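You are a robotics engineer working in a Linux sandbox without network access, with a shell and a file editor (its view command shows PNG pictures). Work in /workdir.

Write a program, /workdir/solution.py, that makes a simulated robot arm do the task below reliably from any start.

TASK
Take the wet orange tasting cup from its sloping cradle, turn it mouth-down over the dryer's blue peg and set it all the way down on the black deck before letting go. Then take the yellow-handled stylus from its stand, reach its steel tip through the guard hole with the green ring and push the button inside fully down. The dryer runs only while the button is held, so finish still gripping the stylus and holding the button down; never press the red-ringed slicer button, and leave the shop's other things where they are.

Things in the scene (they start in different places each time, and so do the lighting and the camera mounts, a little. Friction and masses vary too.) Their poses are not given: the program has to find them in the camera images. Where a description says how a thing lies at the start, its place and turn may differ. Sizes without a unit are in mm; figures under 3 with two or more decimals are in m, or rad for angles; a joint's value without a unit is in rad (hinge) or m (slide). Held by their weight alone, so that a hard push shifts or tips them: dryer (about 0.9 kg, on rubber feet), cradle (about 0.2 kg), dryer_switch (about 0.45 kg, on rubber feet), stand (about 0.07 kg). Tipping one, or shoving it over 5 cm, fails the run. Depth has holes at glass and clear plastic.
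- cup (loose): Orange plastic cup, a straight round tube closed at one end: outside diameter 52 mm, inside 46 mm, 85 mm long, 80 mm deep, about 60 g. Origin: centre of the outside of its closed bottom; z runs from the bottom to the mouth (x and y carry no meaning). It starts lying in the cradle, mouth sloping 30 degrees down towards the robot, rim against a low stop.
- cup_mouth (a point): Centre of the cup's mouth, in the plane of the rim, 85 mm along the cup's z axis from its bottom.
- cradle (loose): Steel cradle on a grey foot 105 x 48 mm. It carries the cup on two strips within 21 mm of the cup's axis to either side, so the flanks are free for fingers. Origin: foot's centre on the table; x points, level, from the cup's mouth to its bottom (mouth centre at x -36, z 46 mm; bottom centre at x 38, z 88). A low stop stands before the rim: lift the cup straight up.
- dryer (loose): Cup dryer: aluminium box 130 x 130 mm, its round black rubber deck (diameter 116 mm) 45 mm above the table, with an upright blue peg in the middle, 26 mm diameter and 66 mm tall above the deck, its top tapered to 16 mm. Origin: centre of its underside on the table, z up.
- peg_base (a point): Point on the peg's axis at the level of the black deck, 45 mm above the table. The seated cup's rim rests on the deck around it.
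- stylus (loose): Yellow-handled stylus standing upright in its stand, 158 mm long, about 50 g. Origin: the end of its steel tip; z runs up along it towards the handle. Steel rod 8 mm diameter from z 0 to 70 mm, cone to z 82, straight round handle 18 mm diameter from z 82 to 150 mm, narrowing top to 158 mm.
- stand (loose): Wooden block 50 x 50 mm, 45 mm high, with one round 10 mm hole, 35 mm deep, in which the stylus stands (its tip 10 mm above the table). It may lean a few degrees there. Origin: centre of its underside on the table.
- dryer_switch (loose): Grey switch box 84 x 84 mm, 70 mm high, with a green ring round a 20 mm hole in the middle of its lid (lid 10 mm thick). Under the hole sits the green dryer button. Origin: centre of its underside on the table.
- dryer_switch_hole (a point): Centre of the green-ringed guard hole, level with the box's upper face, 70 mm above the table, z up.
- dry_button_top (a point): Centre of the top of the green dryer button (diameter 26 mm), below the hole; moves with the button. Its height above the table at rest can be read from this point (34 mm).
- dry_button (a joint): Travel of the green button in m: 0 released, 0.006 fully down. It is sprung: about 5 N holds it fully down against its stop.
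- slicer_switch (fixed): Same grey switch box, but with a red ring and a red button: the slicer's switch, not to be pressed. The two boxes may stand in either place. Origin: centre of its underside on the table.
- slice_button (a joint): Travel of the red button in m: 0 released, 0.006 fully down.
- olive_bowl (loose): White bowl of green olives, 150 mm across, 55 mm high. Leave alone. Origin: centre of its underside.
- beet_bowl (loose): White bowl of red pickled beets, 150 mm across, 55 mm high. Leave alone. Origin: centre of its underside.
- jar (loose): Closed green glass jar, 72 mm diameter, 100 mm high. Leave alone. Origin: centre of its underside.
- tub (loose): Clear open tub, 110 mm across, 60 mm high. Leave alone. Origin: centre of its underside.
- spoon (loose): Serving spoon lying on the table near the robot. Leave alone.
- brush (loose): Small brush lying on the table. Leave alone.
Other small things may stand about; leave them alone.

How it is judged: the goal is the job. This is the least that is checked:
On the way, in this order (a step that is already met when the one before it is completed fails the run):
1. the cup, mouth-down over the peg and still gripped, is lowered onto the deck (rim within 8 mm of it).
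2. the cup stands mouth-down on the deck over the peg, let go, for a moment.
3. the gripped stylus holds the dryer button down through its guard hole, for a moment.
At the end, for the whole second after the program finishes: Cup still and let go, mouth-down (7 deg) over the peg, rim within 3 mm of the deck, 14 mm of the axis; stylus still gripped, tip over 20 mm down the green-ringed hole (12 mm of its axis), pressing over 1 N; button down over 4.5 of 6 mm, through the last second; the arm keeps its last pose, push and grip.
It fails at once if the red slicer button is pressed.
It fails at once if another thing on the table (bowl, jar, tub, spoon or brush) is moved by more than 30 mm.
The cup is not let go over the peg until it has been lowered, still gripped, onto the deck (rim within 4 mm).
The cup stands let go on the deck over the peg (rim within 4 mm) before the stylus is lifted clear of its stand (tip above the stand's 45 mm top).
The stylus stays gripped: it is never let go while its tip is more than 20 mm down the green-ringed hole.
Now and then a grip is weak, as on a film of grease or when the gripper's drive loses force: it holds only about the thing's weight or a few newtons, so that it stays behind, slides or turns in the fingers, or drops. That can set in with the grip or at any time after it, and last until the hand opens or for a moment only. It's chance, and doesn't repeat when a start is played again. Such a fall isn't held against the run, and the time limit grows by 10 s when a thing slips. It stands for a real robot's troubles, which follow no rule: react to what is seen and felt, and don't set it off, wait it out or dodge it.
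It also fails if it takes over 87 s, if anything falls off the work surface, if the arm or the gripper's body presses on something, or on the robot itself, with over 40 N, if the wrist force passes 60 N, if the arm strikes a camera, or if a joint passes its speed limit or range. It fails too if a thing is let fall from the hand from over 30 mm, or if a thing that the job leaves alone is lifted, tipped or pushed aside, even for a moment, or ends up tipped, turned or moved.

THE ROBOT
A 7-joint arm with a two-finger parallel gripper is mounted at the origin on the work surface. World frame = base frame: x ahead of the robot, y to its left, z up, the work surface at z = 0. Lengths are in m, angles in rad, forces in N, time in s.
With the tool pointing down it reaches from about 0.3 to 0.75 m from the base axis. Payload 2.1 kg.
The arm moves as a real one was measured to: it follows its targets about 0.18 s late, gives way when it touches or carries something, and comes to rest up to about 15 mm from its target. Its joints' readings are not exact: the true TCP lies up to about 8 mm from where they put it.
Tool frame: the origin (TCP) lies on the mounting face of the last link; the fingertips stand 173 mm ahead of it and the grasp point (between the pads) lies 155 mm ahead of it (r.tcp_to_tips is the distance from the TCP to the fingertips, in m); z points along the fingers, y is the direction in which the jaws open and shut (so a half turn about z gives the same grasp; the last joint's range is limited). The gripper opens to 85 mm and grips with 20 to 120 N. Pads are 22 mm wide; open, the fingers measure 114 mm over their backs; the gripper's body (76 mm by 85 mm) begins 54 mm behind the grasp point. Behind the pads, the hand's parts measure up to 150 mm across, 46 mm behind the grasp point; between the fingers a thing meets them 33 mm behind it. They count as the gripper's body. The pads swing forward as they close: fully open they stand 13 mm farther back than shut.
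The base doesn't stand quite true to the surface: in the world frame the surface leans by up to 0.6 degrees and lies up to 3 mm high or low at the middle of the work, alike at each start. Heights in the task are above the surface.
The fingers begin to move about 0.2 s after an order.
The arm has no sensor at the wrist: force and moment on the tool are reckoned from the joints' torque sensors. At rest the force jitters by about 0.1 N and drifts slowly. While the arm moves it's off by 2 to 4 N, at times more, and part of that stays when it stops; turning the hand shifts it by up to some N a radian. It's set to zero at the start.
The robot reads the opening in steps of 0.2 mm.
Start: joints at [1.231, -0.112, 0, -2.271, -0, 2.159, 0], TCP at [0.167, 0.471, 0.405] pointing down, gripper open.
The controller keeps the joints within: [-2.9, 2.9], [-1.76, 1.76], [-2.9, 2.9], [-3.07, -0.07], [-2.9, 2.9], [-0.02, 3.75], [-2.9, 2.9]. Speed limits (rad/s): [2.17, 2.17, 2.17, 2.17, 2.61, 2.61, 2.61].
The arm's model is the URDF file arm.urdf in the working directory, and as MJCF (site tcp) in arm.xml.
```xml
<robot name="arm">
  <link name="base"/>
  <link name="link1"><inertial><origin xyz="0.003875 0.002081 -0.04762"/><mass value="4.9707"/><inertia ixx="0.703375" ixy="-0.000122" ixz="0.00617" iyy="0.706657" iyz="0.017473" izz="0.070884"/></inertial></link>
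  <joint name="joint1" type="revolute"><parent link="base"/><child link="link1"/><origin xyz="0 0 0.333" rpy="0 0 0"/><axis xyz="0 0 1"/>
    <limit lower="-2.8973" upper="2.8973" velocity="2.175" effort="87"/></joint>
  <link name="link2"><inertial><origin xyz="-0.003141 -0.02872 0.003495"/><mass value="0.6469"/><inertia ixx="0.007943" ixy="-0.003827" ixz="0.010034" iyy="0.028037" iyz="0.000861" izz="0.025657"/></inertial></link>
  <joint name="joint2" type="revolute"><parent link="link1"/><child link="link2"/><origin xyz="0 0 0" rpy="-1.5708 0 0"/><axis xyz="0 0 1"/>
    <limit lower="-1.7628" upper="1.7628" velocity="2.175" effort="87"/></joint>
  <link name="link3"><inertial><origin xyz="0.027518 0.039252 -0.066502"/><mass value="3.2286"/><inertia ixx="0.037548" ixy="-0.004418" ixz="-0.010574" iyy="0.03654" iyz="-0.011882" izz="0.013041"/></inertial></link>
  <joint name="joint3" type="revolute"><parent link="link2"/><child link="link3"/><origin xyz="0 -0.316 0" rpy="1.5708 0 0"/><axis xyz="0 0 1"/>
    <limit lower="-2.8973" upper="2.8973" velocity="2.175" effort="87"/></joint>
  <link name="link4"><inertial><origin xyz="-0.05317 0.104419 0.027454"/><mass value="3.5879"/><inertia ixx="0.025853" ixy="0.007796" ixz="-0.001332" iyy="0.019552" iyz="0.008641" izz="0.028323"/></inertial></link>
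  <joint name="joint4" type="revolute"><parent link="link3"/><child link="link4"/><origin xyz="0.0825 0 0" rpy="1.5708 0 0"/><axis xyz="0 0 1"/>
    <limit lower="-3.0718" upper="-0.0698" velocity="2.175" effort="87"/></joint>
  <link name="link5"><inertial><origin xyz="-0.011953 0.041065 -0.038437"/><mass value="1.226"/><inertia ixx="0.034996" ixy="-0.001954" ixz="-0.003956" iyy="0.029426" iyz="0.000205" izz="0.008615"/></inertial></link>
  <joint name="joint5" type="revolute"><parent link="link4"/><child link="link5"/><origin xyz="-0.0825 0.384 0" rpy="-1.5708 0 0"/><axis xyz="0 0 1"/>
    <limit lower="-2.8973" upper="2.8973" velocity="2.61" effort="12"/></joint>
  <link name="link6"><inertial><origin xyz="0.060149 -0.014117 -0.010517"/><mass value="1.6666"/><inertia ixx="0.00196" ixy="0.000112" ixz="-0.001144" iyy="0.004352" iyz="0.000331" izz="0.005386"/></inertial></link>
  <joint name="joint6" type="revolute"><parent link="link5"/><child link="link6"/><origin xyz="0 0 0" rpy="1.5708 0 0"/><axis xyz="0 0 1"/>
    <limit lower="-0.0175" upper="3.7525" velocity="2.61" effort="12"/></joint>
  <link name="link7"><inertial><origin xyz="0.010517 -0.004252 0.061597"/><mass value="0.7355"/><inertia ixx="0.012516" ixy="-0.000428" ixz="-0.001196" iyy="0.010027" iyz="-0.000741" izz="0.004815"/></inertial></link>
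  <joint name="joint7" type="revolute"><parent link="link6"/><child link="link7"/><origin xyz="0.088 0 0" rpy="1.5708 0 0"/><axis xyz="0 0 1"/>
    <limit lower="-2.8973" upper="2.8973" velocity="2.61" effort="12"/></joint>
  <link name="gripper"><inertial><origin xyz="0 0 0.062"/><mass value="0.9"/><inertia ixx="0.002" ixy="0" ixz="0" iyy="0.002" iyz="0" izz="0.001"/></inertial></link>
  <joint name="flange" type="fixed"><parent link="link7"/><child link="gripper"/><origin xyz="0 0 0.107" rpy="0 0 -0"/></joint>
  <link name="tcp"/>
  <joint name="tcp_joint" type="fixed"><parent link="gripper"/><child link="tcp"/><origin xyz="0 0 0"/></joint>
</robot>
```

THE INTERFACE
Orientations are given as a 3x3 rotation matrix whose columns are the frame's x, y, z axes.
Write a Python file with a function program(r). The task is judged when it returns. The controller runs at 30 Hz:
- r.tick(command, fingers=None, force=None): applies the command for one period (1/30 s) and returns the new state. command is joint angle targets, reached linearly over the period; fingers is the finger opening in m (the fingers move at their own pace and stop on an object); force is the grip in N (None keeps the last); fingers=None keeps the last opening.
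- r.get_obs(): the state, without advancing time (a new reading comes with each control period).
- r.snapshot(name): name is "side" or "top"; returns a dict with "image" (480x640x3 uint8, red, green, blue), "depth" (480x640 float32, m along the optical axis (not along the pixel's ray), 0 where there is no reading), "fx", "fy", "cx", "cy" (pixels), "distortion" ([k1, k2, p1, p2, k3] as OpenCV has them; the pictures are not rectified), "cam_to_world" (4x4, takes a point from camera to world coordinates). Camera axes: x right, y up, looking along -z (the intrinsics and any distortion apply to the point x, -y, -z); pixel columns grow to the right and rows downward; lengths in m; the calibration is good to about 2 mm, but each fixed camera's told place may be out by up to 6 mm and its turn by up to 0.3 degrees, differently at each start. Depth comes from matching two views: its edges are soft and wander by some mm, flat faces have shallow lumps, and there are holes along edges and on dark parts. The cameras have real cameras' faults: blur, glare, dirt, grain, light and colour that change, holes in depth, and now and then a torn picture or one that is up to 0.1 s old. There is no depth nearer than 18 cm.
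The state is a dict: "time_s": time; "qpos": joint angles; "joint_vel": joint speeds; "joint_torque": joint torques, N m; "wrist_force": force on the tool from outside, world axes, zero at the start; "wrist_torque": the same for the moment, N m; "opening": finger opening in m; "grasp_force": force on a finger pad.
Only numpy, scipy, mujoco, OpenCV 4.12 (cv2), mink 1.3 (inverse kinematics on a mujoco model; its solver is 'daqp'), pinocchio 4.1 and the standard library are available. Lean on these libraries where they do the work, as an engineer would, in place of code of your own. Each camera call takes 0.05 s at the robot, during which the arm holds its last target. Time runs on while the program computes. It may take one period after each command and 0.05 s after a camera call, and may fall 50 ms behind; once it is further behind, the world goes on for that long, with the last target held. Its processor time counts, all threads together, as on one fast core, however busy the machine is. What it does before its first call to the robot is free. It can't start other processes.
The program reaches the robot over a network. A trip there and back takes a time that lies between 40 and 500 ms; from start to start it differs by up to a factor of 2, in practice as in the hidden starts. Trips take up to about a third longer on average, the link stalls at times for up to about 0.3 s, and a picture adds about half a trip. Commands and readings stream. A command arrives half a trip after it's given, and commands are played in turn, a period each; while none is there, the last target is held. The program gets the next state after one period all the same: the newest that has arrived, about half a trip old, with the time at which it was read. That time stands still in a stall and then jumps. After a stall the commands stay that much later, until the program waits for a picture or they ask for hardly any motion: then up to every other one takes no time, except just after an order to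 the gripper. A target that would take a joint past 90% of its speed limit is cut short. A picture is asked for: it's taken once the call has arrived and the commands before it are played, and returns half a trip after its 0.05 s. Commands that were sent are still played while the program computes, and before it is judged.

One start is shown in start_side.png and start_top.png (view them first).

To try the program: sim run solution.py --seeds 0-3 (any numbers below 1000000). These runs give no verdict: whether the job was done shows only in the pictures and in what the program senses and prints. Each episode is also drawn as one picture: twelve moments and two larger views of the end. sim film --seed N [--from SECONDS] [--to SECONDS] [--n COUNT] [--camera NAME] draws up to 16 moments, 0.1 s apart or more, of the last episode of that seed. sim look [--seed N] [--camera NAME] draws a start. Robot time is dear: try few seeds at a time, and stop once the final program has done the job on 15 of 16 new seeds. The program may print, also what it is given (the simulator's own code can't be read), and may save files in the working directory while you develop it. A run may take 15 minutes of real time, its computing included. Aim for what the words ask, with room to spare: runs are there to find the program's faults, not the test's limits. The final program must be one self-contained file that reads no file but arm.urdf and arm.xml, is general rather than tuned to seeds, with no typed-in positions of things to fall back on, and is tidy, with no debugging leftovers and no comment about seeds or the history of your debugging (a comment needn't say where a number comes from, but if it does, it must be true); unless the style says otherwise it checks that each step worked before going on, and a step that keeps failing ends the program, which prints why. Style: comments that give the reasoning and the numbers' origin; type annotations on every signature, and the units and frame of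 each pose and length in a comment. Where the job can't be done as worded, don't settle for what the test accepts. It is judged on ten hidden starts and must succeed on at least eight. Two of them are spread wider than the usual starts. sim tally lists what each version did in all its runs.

View /workdir/start_side.png

View /workdir/start_top.png

```bash
cd /workdir; ls -la; cat arm.xml; sim --help; nproc; python -V
```

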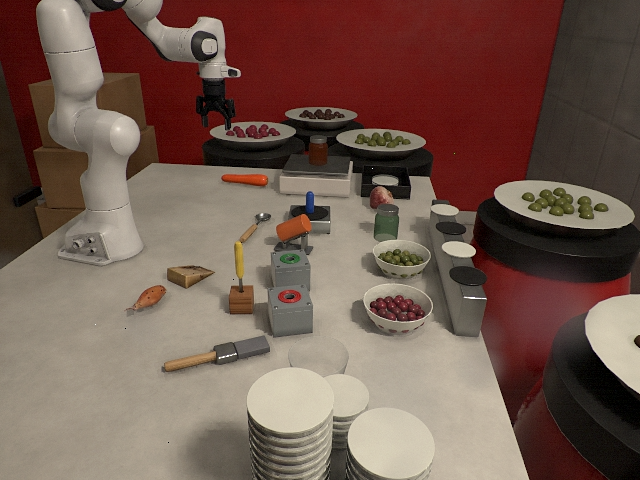

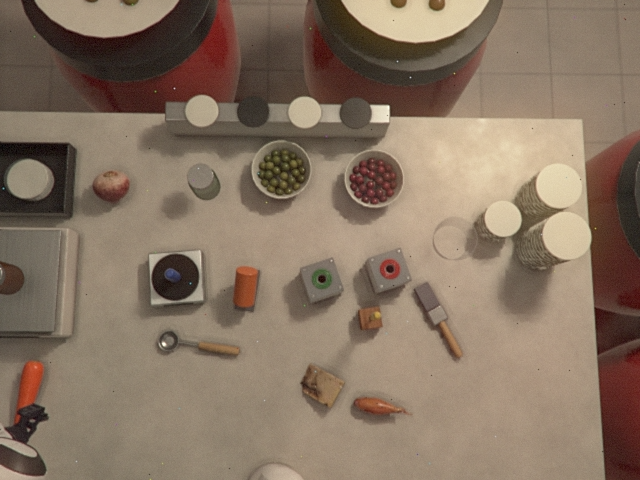

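```text
total 928
drwxr-xr-x  3 agent agent   4096 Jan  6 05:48 .
drwxr-xr-x 23 root  root    4096 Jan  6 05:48 ..
-rw-r--r--  1 agent agent   3558 Jan  1  1970 arm.urdf
-rw-r--r--  1 agent agent   2531 Jan  1  1970 arm.xml
drwxr-xr-x  2 agent agent   4096 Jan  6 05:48 pics
-rw-r--r--  1 agent agent 475801 Jan  1  1970 start_side.png
-rw-r--r--  1 agent agent 447957 Jan  1  1970 start_top.png
<mujoco model="arm">
  <compiler angle="radian" eulerseq="XYZ"/>
  <worldbody>
    <body name="link1" pos="0 0 0.333" euler="0 0 0">
      <joint name="joint1" axis="0 0 1" range="-2.8973 2.8973" armature="0.0803"/>
      <inertial pos="0.003875 0.002081 -0.04762" mass="4.9707" fullinertia="0.703375 0.706657 0.070884 -0.000122 0.00617 0.017473"/>
      <body name="link2" pos="0 0 0" euler="-1.5708 0 0">
        <joint name="joint2" axis="0 0 1" range="-1.7628 1.7628" armature="0.0133"/>
        <inertial pos="-0.003141 -0.02872 0.003495" mass="0.6469" fullinertia="0.007943 0.028037 0.025657 -0.003827 0.010034 0.000861"/>
        <body name="link3" pos="0 -0.316 0" euler="1.5708 0 0">
          <joint name="joint3" axis="0 0 1" range="-2.8973 2.8973" armature="0.0404"/>
          <inertial pos="0.027518 0.039252 -0.066502" mass="3.2286" fullinertia="0.037548 0.03654 0.013041 -0.004418 -0.010574 -0.011882"/>
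          <body name="link4" pos="0.0825 0 0" euler="1.5708 0 0">
            <joint name="joint4" axis="0 0 1" range="-3.0718 -0.0698" armature="0.0903"/>
            <inertial pos="-0.05317 0.104419 0.027454" mass="3.5879" fullinertia="0.025853 0.019552 0.028323 0.007796 -0.001332 0.008641"/>
            <body name="link5" pos="-0.0825 0.384 0" euler="-1.5708 0 0">
              <joint name="joint5" axis="0 0 1" range="-2.8973 2.8973" armature="0.109"/>
              <inertial pos="-0.011953 0.041065 -0.038437" mass="1.226" fullinertia="0.034996 0.029426 0.008615 -0.001954 -0.003956 0.000205"/>
              <body name="link6" pos="0 0 0" euler="1.5708 0 0">
                <joint name="joint6" axis="0 0 1" range="-0.0175 3.7525" armature="0.0854"/>
                <inertial pos="0.060149 -0.014117 -0.010517" mass="1.6666" fullinertia="0.00196 0.004352 0.005386 0.000112 -0.001144 0.000331"/>
                <body name="link7" pos="0.088 0 0" euler="1.5708 0 0">
                  <joint name="joint7" axis="0 0 1" range="-2.8973 2.8973" armature="0.0305"/>
                  <inertial pos="0.010517 -0.004252 0.061597" mass="0.7355" fullinertia="0.012516 0.010027 0.004815 -0.000428 -0.001196 -0.000741"/>
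                  <body name="gripper" pos="0 0 0.107" euler="0 0 -0">
                    <inertial pos="0 0 0.062" mass="0.9" diaginertia="0.002 0.002 0.001"/>
                    <site name="tcp" pos="0 0 0"/>
                  </body>
                </body>
              </body>
            </body>
          </body>
        </body>
      </body>
    </body>
  </worldbody>
</mujoco>usage: sim [-h] {run,look,film,tally} ...

positional arguments:
  {run,look,film,tally}

options:
  -h, --help            show this help message and exit
4
Python 3.13.15
```

```bash
cd /workdir; for c in run look film tally; do sim $c --help; done; sim tally; ls pics
```

```text
usage: sim run [-h] [--seeds SEEDS] [--film] program

positional arguments:
  program

options:
  -h, --help     show this help message and exit
  --seeds SEEDS
  --film
usage: sim look [-h] [--seed SEED] [--camera CAMERA]

options:
  -h, --help       show this help message and exit
  --seed SEED
  --camera CAMERA
usage: sim film [-h] [--seed SEED] [--from START] [--to STOP] [--n N]
                [--camera CAMERA]

options:
  -h, --help       show this help message and exit
  --seed SEED
  --from START
  --to STOP
  --n N
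  --camera CAMERA
usage: sim tally [-h] [program]

positional arguments:
  program

options:
  -h, --help  show this help message and exit
no runs yet
```

```bash
cd /workdir; mkdir -p dev data; cat > dev/cap.py <<'E'
import numpy as np, pickle, time, os
def program(r):
    out={'top':[], 'side':[]}
    o=r.get_obs(); print(o, r.tcp_to_tips, [a for a in dir(r) if not a.startswith('_')])
    for i in range(3):
        for n in out:
            out[n].append(r.snapshot(n)); print(n, r.get_obs()['time_s'])
    s=out['top'][0]; print({k:v for k,v in s.items() if k not in('image','depth')})
    s=out['side'][0]; print({k:v for k,v in s.items() if k not in('image','depth')})
    k=len(os.listdir('/workdir/data'))
    pickle.dump(out,open(f'/workdir/data/cap_{k}_{os.getpid()}.pkl','wb'))
E
time sim run dev/cap.py --seeds 0-7; ls data pics
```

```text
seed 0: ran (3.28 s)
  peaks (forces smoothed over 0.04 s; joint_speed as a share of its limit): {'wrist_N': 0.11, 'joint_speed': 0.0}
  printed:
    {'time_s': 0.0, 'qpos': array([ 1.23099792e+00, -1.12636357e-01, -7.99812476e-05, -2.26996297e+00,
           -1.81808188e-07,  2.15903191e+00,  3.44492561e-06]), 'joint_vel': array([-0.00101732, -0.00030276, -0.00090767,  0.00029759,  0.00082452,
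            0.00078287,  0.00014063]), 'joint_torque': array([ -0.07162828, -26.16429978,  -0.18140767,  22.13543502,
             0.57512592,   2.3674595 ,   0.14297395]), 'wrist_force': array([0., 0., 0.]), 'wrist_torque': array([-0.00257486, -0.00166552, -0.003873  ]), 'grasp_force': 0.0, 'opening': 0.085462} 0.1734 ['IKError', 'get_obs', 'snapshot', 'tcp_to_tips', 'tick']
    top 0.2417
    side 0.5833
    top 0.8833
    side 1.225
    top 1.55
    side 1.9
    {'fx': 591.8666666666666, 'fy': 591.8666666666666, 'cx': 314.0333333333333, 'cy': 263.09999999999997, 'distortion': array([0.0107, 0.    , 0.    , 0.    , 0.    ]), 'cam_to_world': array([[ 0.01095492,  0.98712076, -0.15960135,  0.33773726],
           [-0.99990229,  0.00942811, -0.01032047, -0.1027402 ],
           [-0.00868281,  0.15969881,  0.9871276 ,  1.46424286],
           [ 0.        ,  0.        ,  0.        ,  1.        ]])}
    {'fx': 463.1133333333333, 'fy': 462.9133333333333, 'cx': 319.70666666666665, 'cy': 245.05999999999997, 'distortion': array([-7.390e-03, -5.318e-02, -5.800e-04,  2.000e-05,  3.621e-02]), 'cam_to_world': array([[ 0.99430261, -0.03813192,  0.09954031,  0.67838259],
           [ 0.10596397,  0.45498195, -0.88417366, -1.10831577],
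           [-0.01157381,  0.88968387,  0.45643035,  0.60838979],
           [ 0.        ,  0.        ,  0.        ,  1.        ]])}
seed 1: ran (2.98 s)
  peaks (forces smoothed over 0.04 s; joint_speed as a share of its limit): {'wrist_N': 0.11, 'joint_speed': 0.0}
  printed:
    {'time_s': 0.0, 'qpos': array([ 1.23100004e+00, -1.12634415e-01, -8.29365369e-05, -2.26996508e+00,
            4.16814782e-07,  2.15903751e+00, -7.43653126e-07]), 'joint_vel': array([-8.66067009e-04,  8.13692649e-05,  1.06572067e-03,  1.19240111e-03,
            9.54360952e-04, -2.25451179e-06,  4.36967187e-04]), 'joint_torque': array([ -0.07108124, -26.16022924,  -0.17945081,  22.14028054,
             0.5787519 ,   2.36902287,   0.14291022]), 'wrist_force': array([0., 0., 0.]), 'wrist_torque': array([ 0.00382191, -0.00874436,  0.00258711]), 'grasp_force': 0.0, 'opening': 0.085462} 0.1734 ['IKError', 'get_obs', 'snapshot', 'tcp_to_tips', 'tick']
    top 0.2
    side 0.4917
    top 0.7583
    side 1.0333
    top 1.325
    side 1.6
    {'fx': 591.8666666666666, 'fy': 591.8666666666666, 'cx': 314.0333333333333, 'cy': 263.09999999999997, 'distortion': array([0.0107, 0.    , 0.    , 0.    , 0.    ]), 'cam_to_world': array([[ 0.01416733,  0.98634183, -0.1641008 ,  0.33709395],
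           [-0.99982792,  0.01593985,  0.0094896 , -0.0818931 ],
           [ 0.01197573,  0.16393812,  0.98639793,  1.44632791],
           [ 0.        ,  0.        ,  0.        ,  1.        ]])}
    {'fx': 463.1133333333333, 'fy': 462.9133333333333, 'cx': 319.70666666666665, 'cy': 245.05999999999997, 'distortion': array([-7.390e-03, -5.318e-02, -5.800e-04,  2.000e-05,  3.621e-02]), 'cam_to_world': array([[ 0.99037514, -0.05612726,  0.12651802,  0.69486011],
           [ 0.13829471,  0.4384379 , -0.88805787, -1.11084113],
           [-0.00562604,  0.89700721,  0.4419801 ,  0.60418549],
           [ 0.        ,  0.        ,  0.        ,  1.        ]])}
seed 2: ran (3.51 s)
  peaks (forces smoothed over 0.04 s; joint_speed as a share of its limit): {'wrist_N': 0.11, 'joint_speed': 0.0}
  printed:
    {'time_s': 0.0, 'qpos': array([ 1.23100289e+00, -1.12634343e-01, -8.15736101e-05, -2.26996317e+00,
           -1.88872774e-06,  2.15903921e+00,  6.68607909e-07]), 'joint_vel': array([ 0.0006618 ,  0.00049406,  0.00056881, -0.00045647,  0.00082667,
           -0.00053002,  0.00011724]), 'joint_torque': array([ -0.07170172, -26.16396553,  -0.18553456,  22.13539062,
             0.57624108,   2.36773576,   0.13857102]), 'wrist_force': array([0., 0., 0.]), 'wrist_torque': array([ 0.00096254,  0.00502161, -0.00273496]), 'grasp_force': 0.0, 'opening': 0.085462} 0.1734 ['IKError', 'get_obs', 'snapshot', 'tcp_to_tips', 'tick']
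    top 0.2583
    side 0.6167
    top 1.0
    side 1.35
    top 1.7417
    side 2.1083
    {'fx': 591.8666666666666, 'fy': 591.8666666666666, 'cx': 314.0333333333333, 'cy': 263.09999999999997, 'distortion': array([0.0107, 0.    , 0.    , 0.    , 0.    ]), 'cam_to_world': array([[ 0.00232574,  0.98721838, -0.15935637,  0.33491306],
           [-0.99938906, -0.00326257, -0.03479736, -0.11056232],
           [-0.0348725 ,  0.15933995,  0.98660767,  1.44730206],
           [ 0.        ,  0.        ,  0.        ,  1.        ]])}
    {'fx': 463.1133333333333, 'fy': 462.9133333333333, 'cx': 319.70666666666665, 'cy': 245.05999999999997, 'distortion': array([-7.390e-03, -5.318e-02, -5.800e-04,  2.000e-05,  3.621e-02]), 'cam_to_world': array([[ 0.99182233, -0.077602  ,  0.10132319,  0.67986058],
           [ 0.12509409,  0.43374349, -0.89231052, -1.10000874],
           [ 0.02529681,  0.89768843,  0.43990403,  0.61241354],
           [ 0.        ,  0.        ,  0.        ,  1.        ]])}
seed 3: ran (3.03 s)
  peaks (forces smoothed over 0.04 s; joint_speed as a share of its limit): {'wrist_N': 0.11, 'joint_speed': 0.0}
  printed:
    {'time_s': 0.0, 'qpos': array([ 1.23100084e+00, -1.12634724e-01, -8.36901661e-05, -2.26996341e+00,
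            3.26891409e-06,  2.15903640e+00,  1.33682407e-06]), 'joint_vel': array([ 1.21888202e-04,  6.98198684e-04, -2.55171944e-04, -2.15647419e-04,
            3.25556743e-04, -1.41672757e-03, -1.76502329e-05]), 'joint_torque': array([ -0.06756906, -26.16222727,  -0.18340937,  22.13167318,
             0.57613526,   2.37009841,   0.14375976]), 'wrist_force': array([0., 0., 0.]), 'wrist_torque': array([-0.00254365, -0.00353613, -0.00540736]), 'grasp_force': 0.0, 'opening': 0.085462} 0.1734 ['IKError', 'get_obs', 'snapshot', 'tcp_to_tips', 'tick']
    top 0.2
    side 0.4917
    top 0.7833
    side 1.075
    top 1.3583
    side 1.6333
    {'fx': 591.8666666666666, 'fy': 591.8666666666666, 'cx': 314.0333333333333, 'cy': 263.09999999999997, 'distortion': array([0.0107, 0.    , 0.    , 0.    , 0.    ]), 'cam_to_world': array([[ 0.01483694,  0.99189532, -0.12618851,  0.36382346],
           [-0.9998178 ,  0.01320145, -0.01378712, -0.11438994],
           [-0.01200951,  0.12637008,  0.99191047,  1.48017253],
           [ 0.        ,  0.        ,  0.        ,  1.        ]])}
    {'fx': 463.1133333333333, 'fy': 462.9133333333333, 'cx': 319.70666666666665, 'cy': 245.05999999999997, 'distortion': array([-7.390e-03, -5.318e-02, -5.800e-04,  2.000e-05,  3.621e-02]), 'cam_to_world': array([[ 0.98996557, -0.07512262,  0.11968612,  0.69579855],
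           [ 0.14072535,  0.44722496, -0.8832815 , -1.09774027],
           [ 0.0128278 ,  0.89126114,  0.45330897,  0.6012833 ],
           [ 0.        ,  0.        ,  0.        ,  1.        ]])}
seed 4: ran (2.84 s)
  peaks (forces smoothed over 0.04 s; joint_speed as a share of its limit): {'wrist_N': 0.11, 'joint_speed': 0.0}
  printed:
    {'time_s': 0.0, 'qpos': array([ 1.23100054e+00, -1.12634326e-01, -8.21720111e-05, -2.26996171e+00,
            8.58860518e-07,  2.15903625e+00, -3.26176783e-06]), 'joint_vel': array([-2.82035835e-04, -3.33707701e-04, -5.25907553e-04,  5.41535062e-04,
            7.22258277e-04, -9.94574201e-04, -2.03320588e-05]), 'joint_torque': array([ -0.07024093, -26.16725984,  -0.18489688,  22.13613711,
             0.57428352,   2.37309455,   0.13758493]), 'wrist_force': array([0., 0., 0.]), 'wrist_torque': array([ 0.01004373, -0.00721383,  0.01078582]), 'grasp_force': 0.0, 'opening': 0.085462} 0.1734 ['IKError', 'get_obs', 'snapshot', 'tcp_to_tips', 'tick']
    top 0.1917
    side 0.4583
    top 0.7167
    side 0.975
    top 1.2167
    side 1.475
    {'fx': 591.8666666666666, 'fy': 591.8666666666666, 'cx': 314.0333333333333, 'cy': 263.09999999999997, 'distortion': array([0.0107, 0.    , 0.    , 0.    , 0.    ]), 'cam_to_world': array([[-0.02706124,  0.98680978, -0.15960623,  0.35378733],
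           [-0.99953491, -0.02895697, -0.00956331, -0.11129321],
           [-0.01405888,  0.1592732 ,  0.98713444,  1.46983218],
           [ 0.        ,  0.        ,  0.        ,  1.        ]])}
    {'fx': 463.1133333333333, 'fy': 462.9133333333333, 'cx': 319.70666666666665, 'cy': 245.05999999999997, 'distortion': array([-7.390e-03, -5.318e-02, -5.800e-04,  2.000e-05,  3.621e-02]), 'cam_to_world': array([[ 0.99625649, -0.02482266,  0.08280605,  0.671397  ],
           [ 0.08487297,  0.46279665, -0.88239211, -1.09934162],
           [-0.01641904,  0.88611687,  0.46317094,  0.60240332],
           [ 0.        ,  0.        ,  0.        ,  1.        ]])}
seed 5: ran (2.63 s)
  peaks (forces smoothed over 0.04 s; joint_speed as a share of its limit): {'wrist_N': 0.11, 'joint_speed': 0.0}
  printed:
    {'time_s': 0.0, 'qpos': array([ 1.23100100e+00, -1.12636573e-01, -8.27230259e-05, -2.26996664e+00,
            1.26141948e-06,  2.15903359e+00, -3.90359946e-06]), 'joint_vel': array([-0.00049031, -0.00079126,  0.00026348,  0.00028147,  0.00078148,
           -0.00209192, -0.00062003]), 'joint_torque': array([ -0.06854312, -26.16824851,  -0.18116616,  22.12979954,
             0.57354898,   2.36672485,   0.14463508]), 'wrist_force': array([0., 0., 0.]), 'wrist_torque': array([-0.00084881,  0.002272  ,  0.00364204]), 'grasp_force': 0.0, 'opening': 0.085462} 0.1734 ['IKError', 'get_obs', 'snapshot', 'tcp_to_tips', 'tick']
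    top 0.1667
    side 0.3917
    top 0.6083
    side 0.825
    top 1.05
    side 1.2667
    {'fx': 591.8666666666666, 'fy': 591.8666666666666, 'cx': 314.0333333333333, 'cy': 263.09999999999997, 'distortion': array([0.0107, 0.    , 0.    , 0.    , 0.    ]), 'cam_to_world': array([[-0.00688355,  0.98830473, -0.15233642,  0.34093835],
           [-0.9999646 , -0.00754045, -0.00373489, -0.10313845],
           [-0.00483989,  0.15230531,  0.98832164,  1.47759654],
           [ 0.        ,  0.        ,  0.        ,  1.        ]])}
    {'fx': 463.1133333333333, 'fy': 462.9133333333333, 'cx': 319.70666666666665, 'cy': 245.05999999999997, 'distortion': array([-7.390e-03, -5.318e-02, -5.800e-04,  2.000e-05,  3.621e-02]), 'cam_to_world': array([[ 0.99137442, -0.04829433,  0.12183769,  0.68480914],
           [ 0.13057609,  0.44378776, -0.88656771, -1.11146   ],
           [-0.01125388,  0.89482964,  0.44626591,  0.62246906],
           [ 0.        ,  0.        ,  0.        ,  1.        ]])}
seed 6: ran (2.99 s)
  peaks (forces smoothed over 0.04 s; joint_speed as a share of its limit): {'wrist_N': 0.11, 'joint_speed': 0.0}
  printed:
    {'time_s': 0.0, 'qpos': array([ 1.23099773e+00, -1.12636921e-01, -8.27995669e-05, -2.26996432e+00,
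           -2.59297387e-06,  2.15903885e+00, -2.37098979e-07]), 'joint_vel': array([ 8.52086610e-05, -4.14680384e-04, -3.81122580e-04,  6.18042714e-04,
            5.36078915e-04, -1.05776792e-03,  7.76216422e-05]), 'joint_torque': array([ -0.06678892, -26.16044017,  -0.18123395,  22.13616524,
             0.57175031,   2.36982227,   0.14006824]), 'wrist_force': array([0., 0., 0.]), 'wrist_torque': array([0.00441868, 0.001608  , 0.00204941]), 'grasp_force': 0.0, 'opening': 0.085462} 0.1734 ['IKError', 'get_obs', 'snapshot', 'tcp_to_tips', 'tick']
    top 0.1833
    side 0.4333
    top 0.6833
    side 0.9333
    top 1.375
    side 1.6167
    {'fx': 591.8666666666666, 'fy': 591.8666666666666, 'cx': 314.0333333333333, 'cy': 263.09999999999997, 'distortion': array([0.0107, 0.    , 0.    , 0.    , 0.    ]), 'cam_to_world': array([[ 1.82938282e-02,  9.84193451e-01, -1.76149333e-01,
             3.32743410e-01],
           [-9.99827906e-01,  1.85505544e-02, -1.89303685e-04,
            -9.79230419e-02],
           [ 3.08135635e-03,  1.76122482e-01,  9.84363437e-01,
             1.44436441e+00],
           [ 0.00000000e+00,  0.00000000e+00,  0.00000000e+00,
             1.00000000e+00]])}
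    {'fx': 463.1133333333333, 'fy': 462.9133333333333, 'cx': 319.70666666666665, 'cy': 245.05999999999997, 'distortion': array([-7.390e-03, -5.318e-02, -5.800e-04,  2.000e-05,  3.621e-02]), 'cam_to_world': array([[ 0.99363976, -0.05325527,  0.09921645,  0.67990965],
           [ 0.1125699 ,  0.44758391, -0.88712832, -1.08446697],
           [ 0.00283658,  0.89265476,  0.45073211,  0.5951684 ],
           [ 0.        ,  0.        ,  0.        ,  1.        ]])}
seed 7: ran (3.06 s)
  peaks (forces smoothed over 0.04 s; joint_speed as a share of its limit): {'wrist_N': 0.11, 'joint_speed': 0.0}
  printed:
    {'time_s': 0.0, 'qpos': array([ 1.23099851e+00, -1.12634254e-01, -8.32510854e-05, -2.26996745e+00,
            8.75943381e-07,  2.15903428e+00, -3.48487693e-07]), 'joint_vel': array([ 6.38435745e-05,  2.16406465e-04,  7.97767488e-04, -2.95195356e-04,
            7.06711564e-04, -3.82722891e-04, -4.07668995e-04]), 'joint_torque': array([ -0.06327593, -26.16678807,  -0.18800389,  22.13993209,
             0.57398423,   2.36308325,   0.14327313]), 'wrist_force': array([0., 0., 0.]), 'wrist_torque': array([-0.00539376,  0.00361212,  0.00978547]), 'grasp_force': 0.0, 'opening': 0.085462} 0.1734 ['IKError', 'get_obs', 'snapshot', 'tcp_to_tips', 'tick']
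    top 0.2083
    side 0.5167
    top 0.8083
    side 1.1
    top 1.3917
    side 1.6667
    {'fx': 591.8666666666666, 'fy': 591.8666666666666, 'cx': 314.0333333333333, 'cy': 263.09999999999997, 'distortion': array([0.0107, 0.    , 0.    , 0.    , 0.    ]), 'cam_to_world': array([[ 0.02951172,  0.98413736, -0.17493633,  0.32195772],
           [-0.99939592,  0.02583788, -0.02324203, -0.10276855],
           [-0.01835336,  0.17551657,  0.98430538,  1.4546067 ],
           [ 0.        ,  0.        ,  0.        ,  1.        ]])}
    {'fx': 463.1133333333333, 'fy': 462.9133333333333, 'cx': 319.70666666666665, 'cy': 245.05999999999997, 'distortion': array([-7.390e-03, -5.318e-02, -5.800e-04,  2.000e-05,  3.621e-02]), 'cam_to_world': array([[ 0.99417814, -0.02501381,  0.10480526,  0.67102107],
           [ 0.10472189,  0.45325055, -0.88521029, -1.11418386],
           [-0.02536056,  0.89103212,  0.45323128,  0.60217581],
           [ 0.        ,  0.        ,  0.        ,  1.        ]])}
8 run
data:
cap_0_953.pkl
cap_1_948.pkl
cap_2_946.pkl
cap_3_944.pkl
cap_4_2314.pkl
cap_5_2317.pkl
cap_6_2320.pkl
cap_7_2323.pkl

pics:

real	0m34.604s
user	0m0.033s
sys	0m0.012s
```

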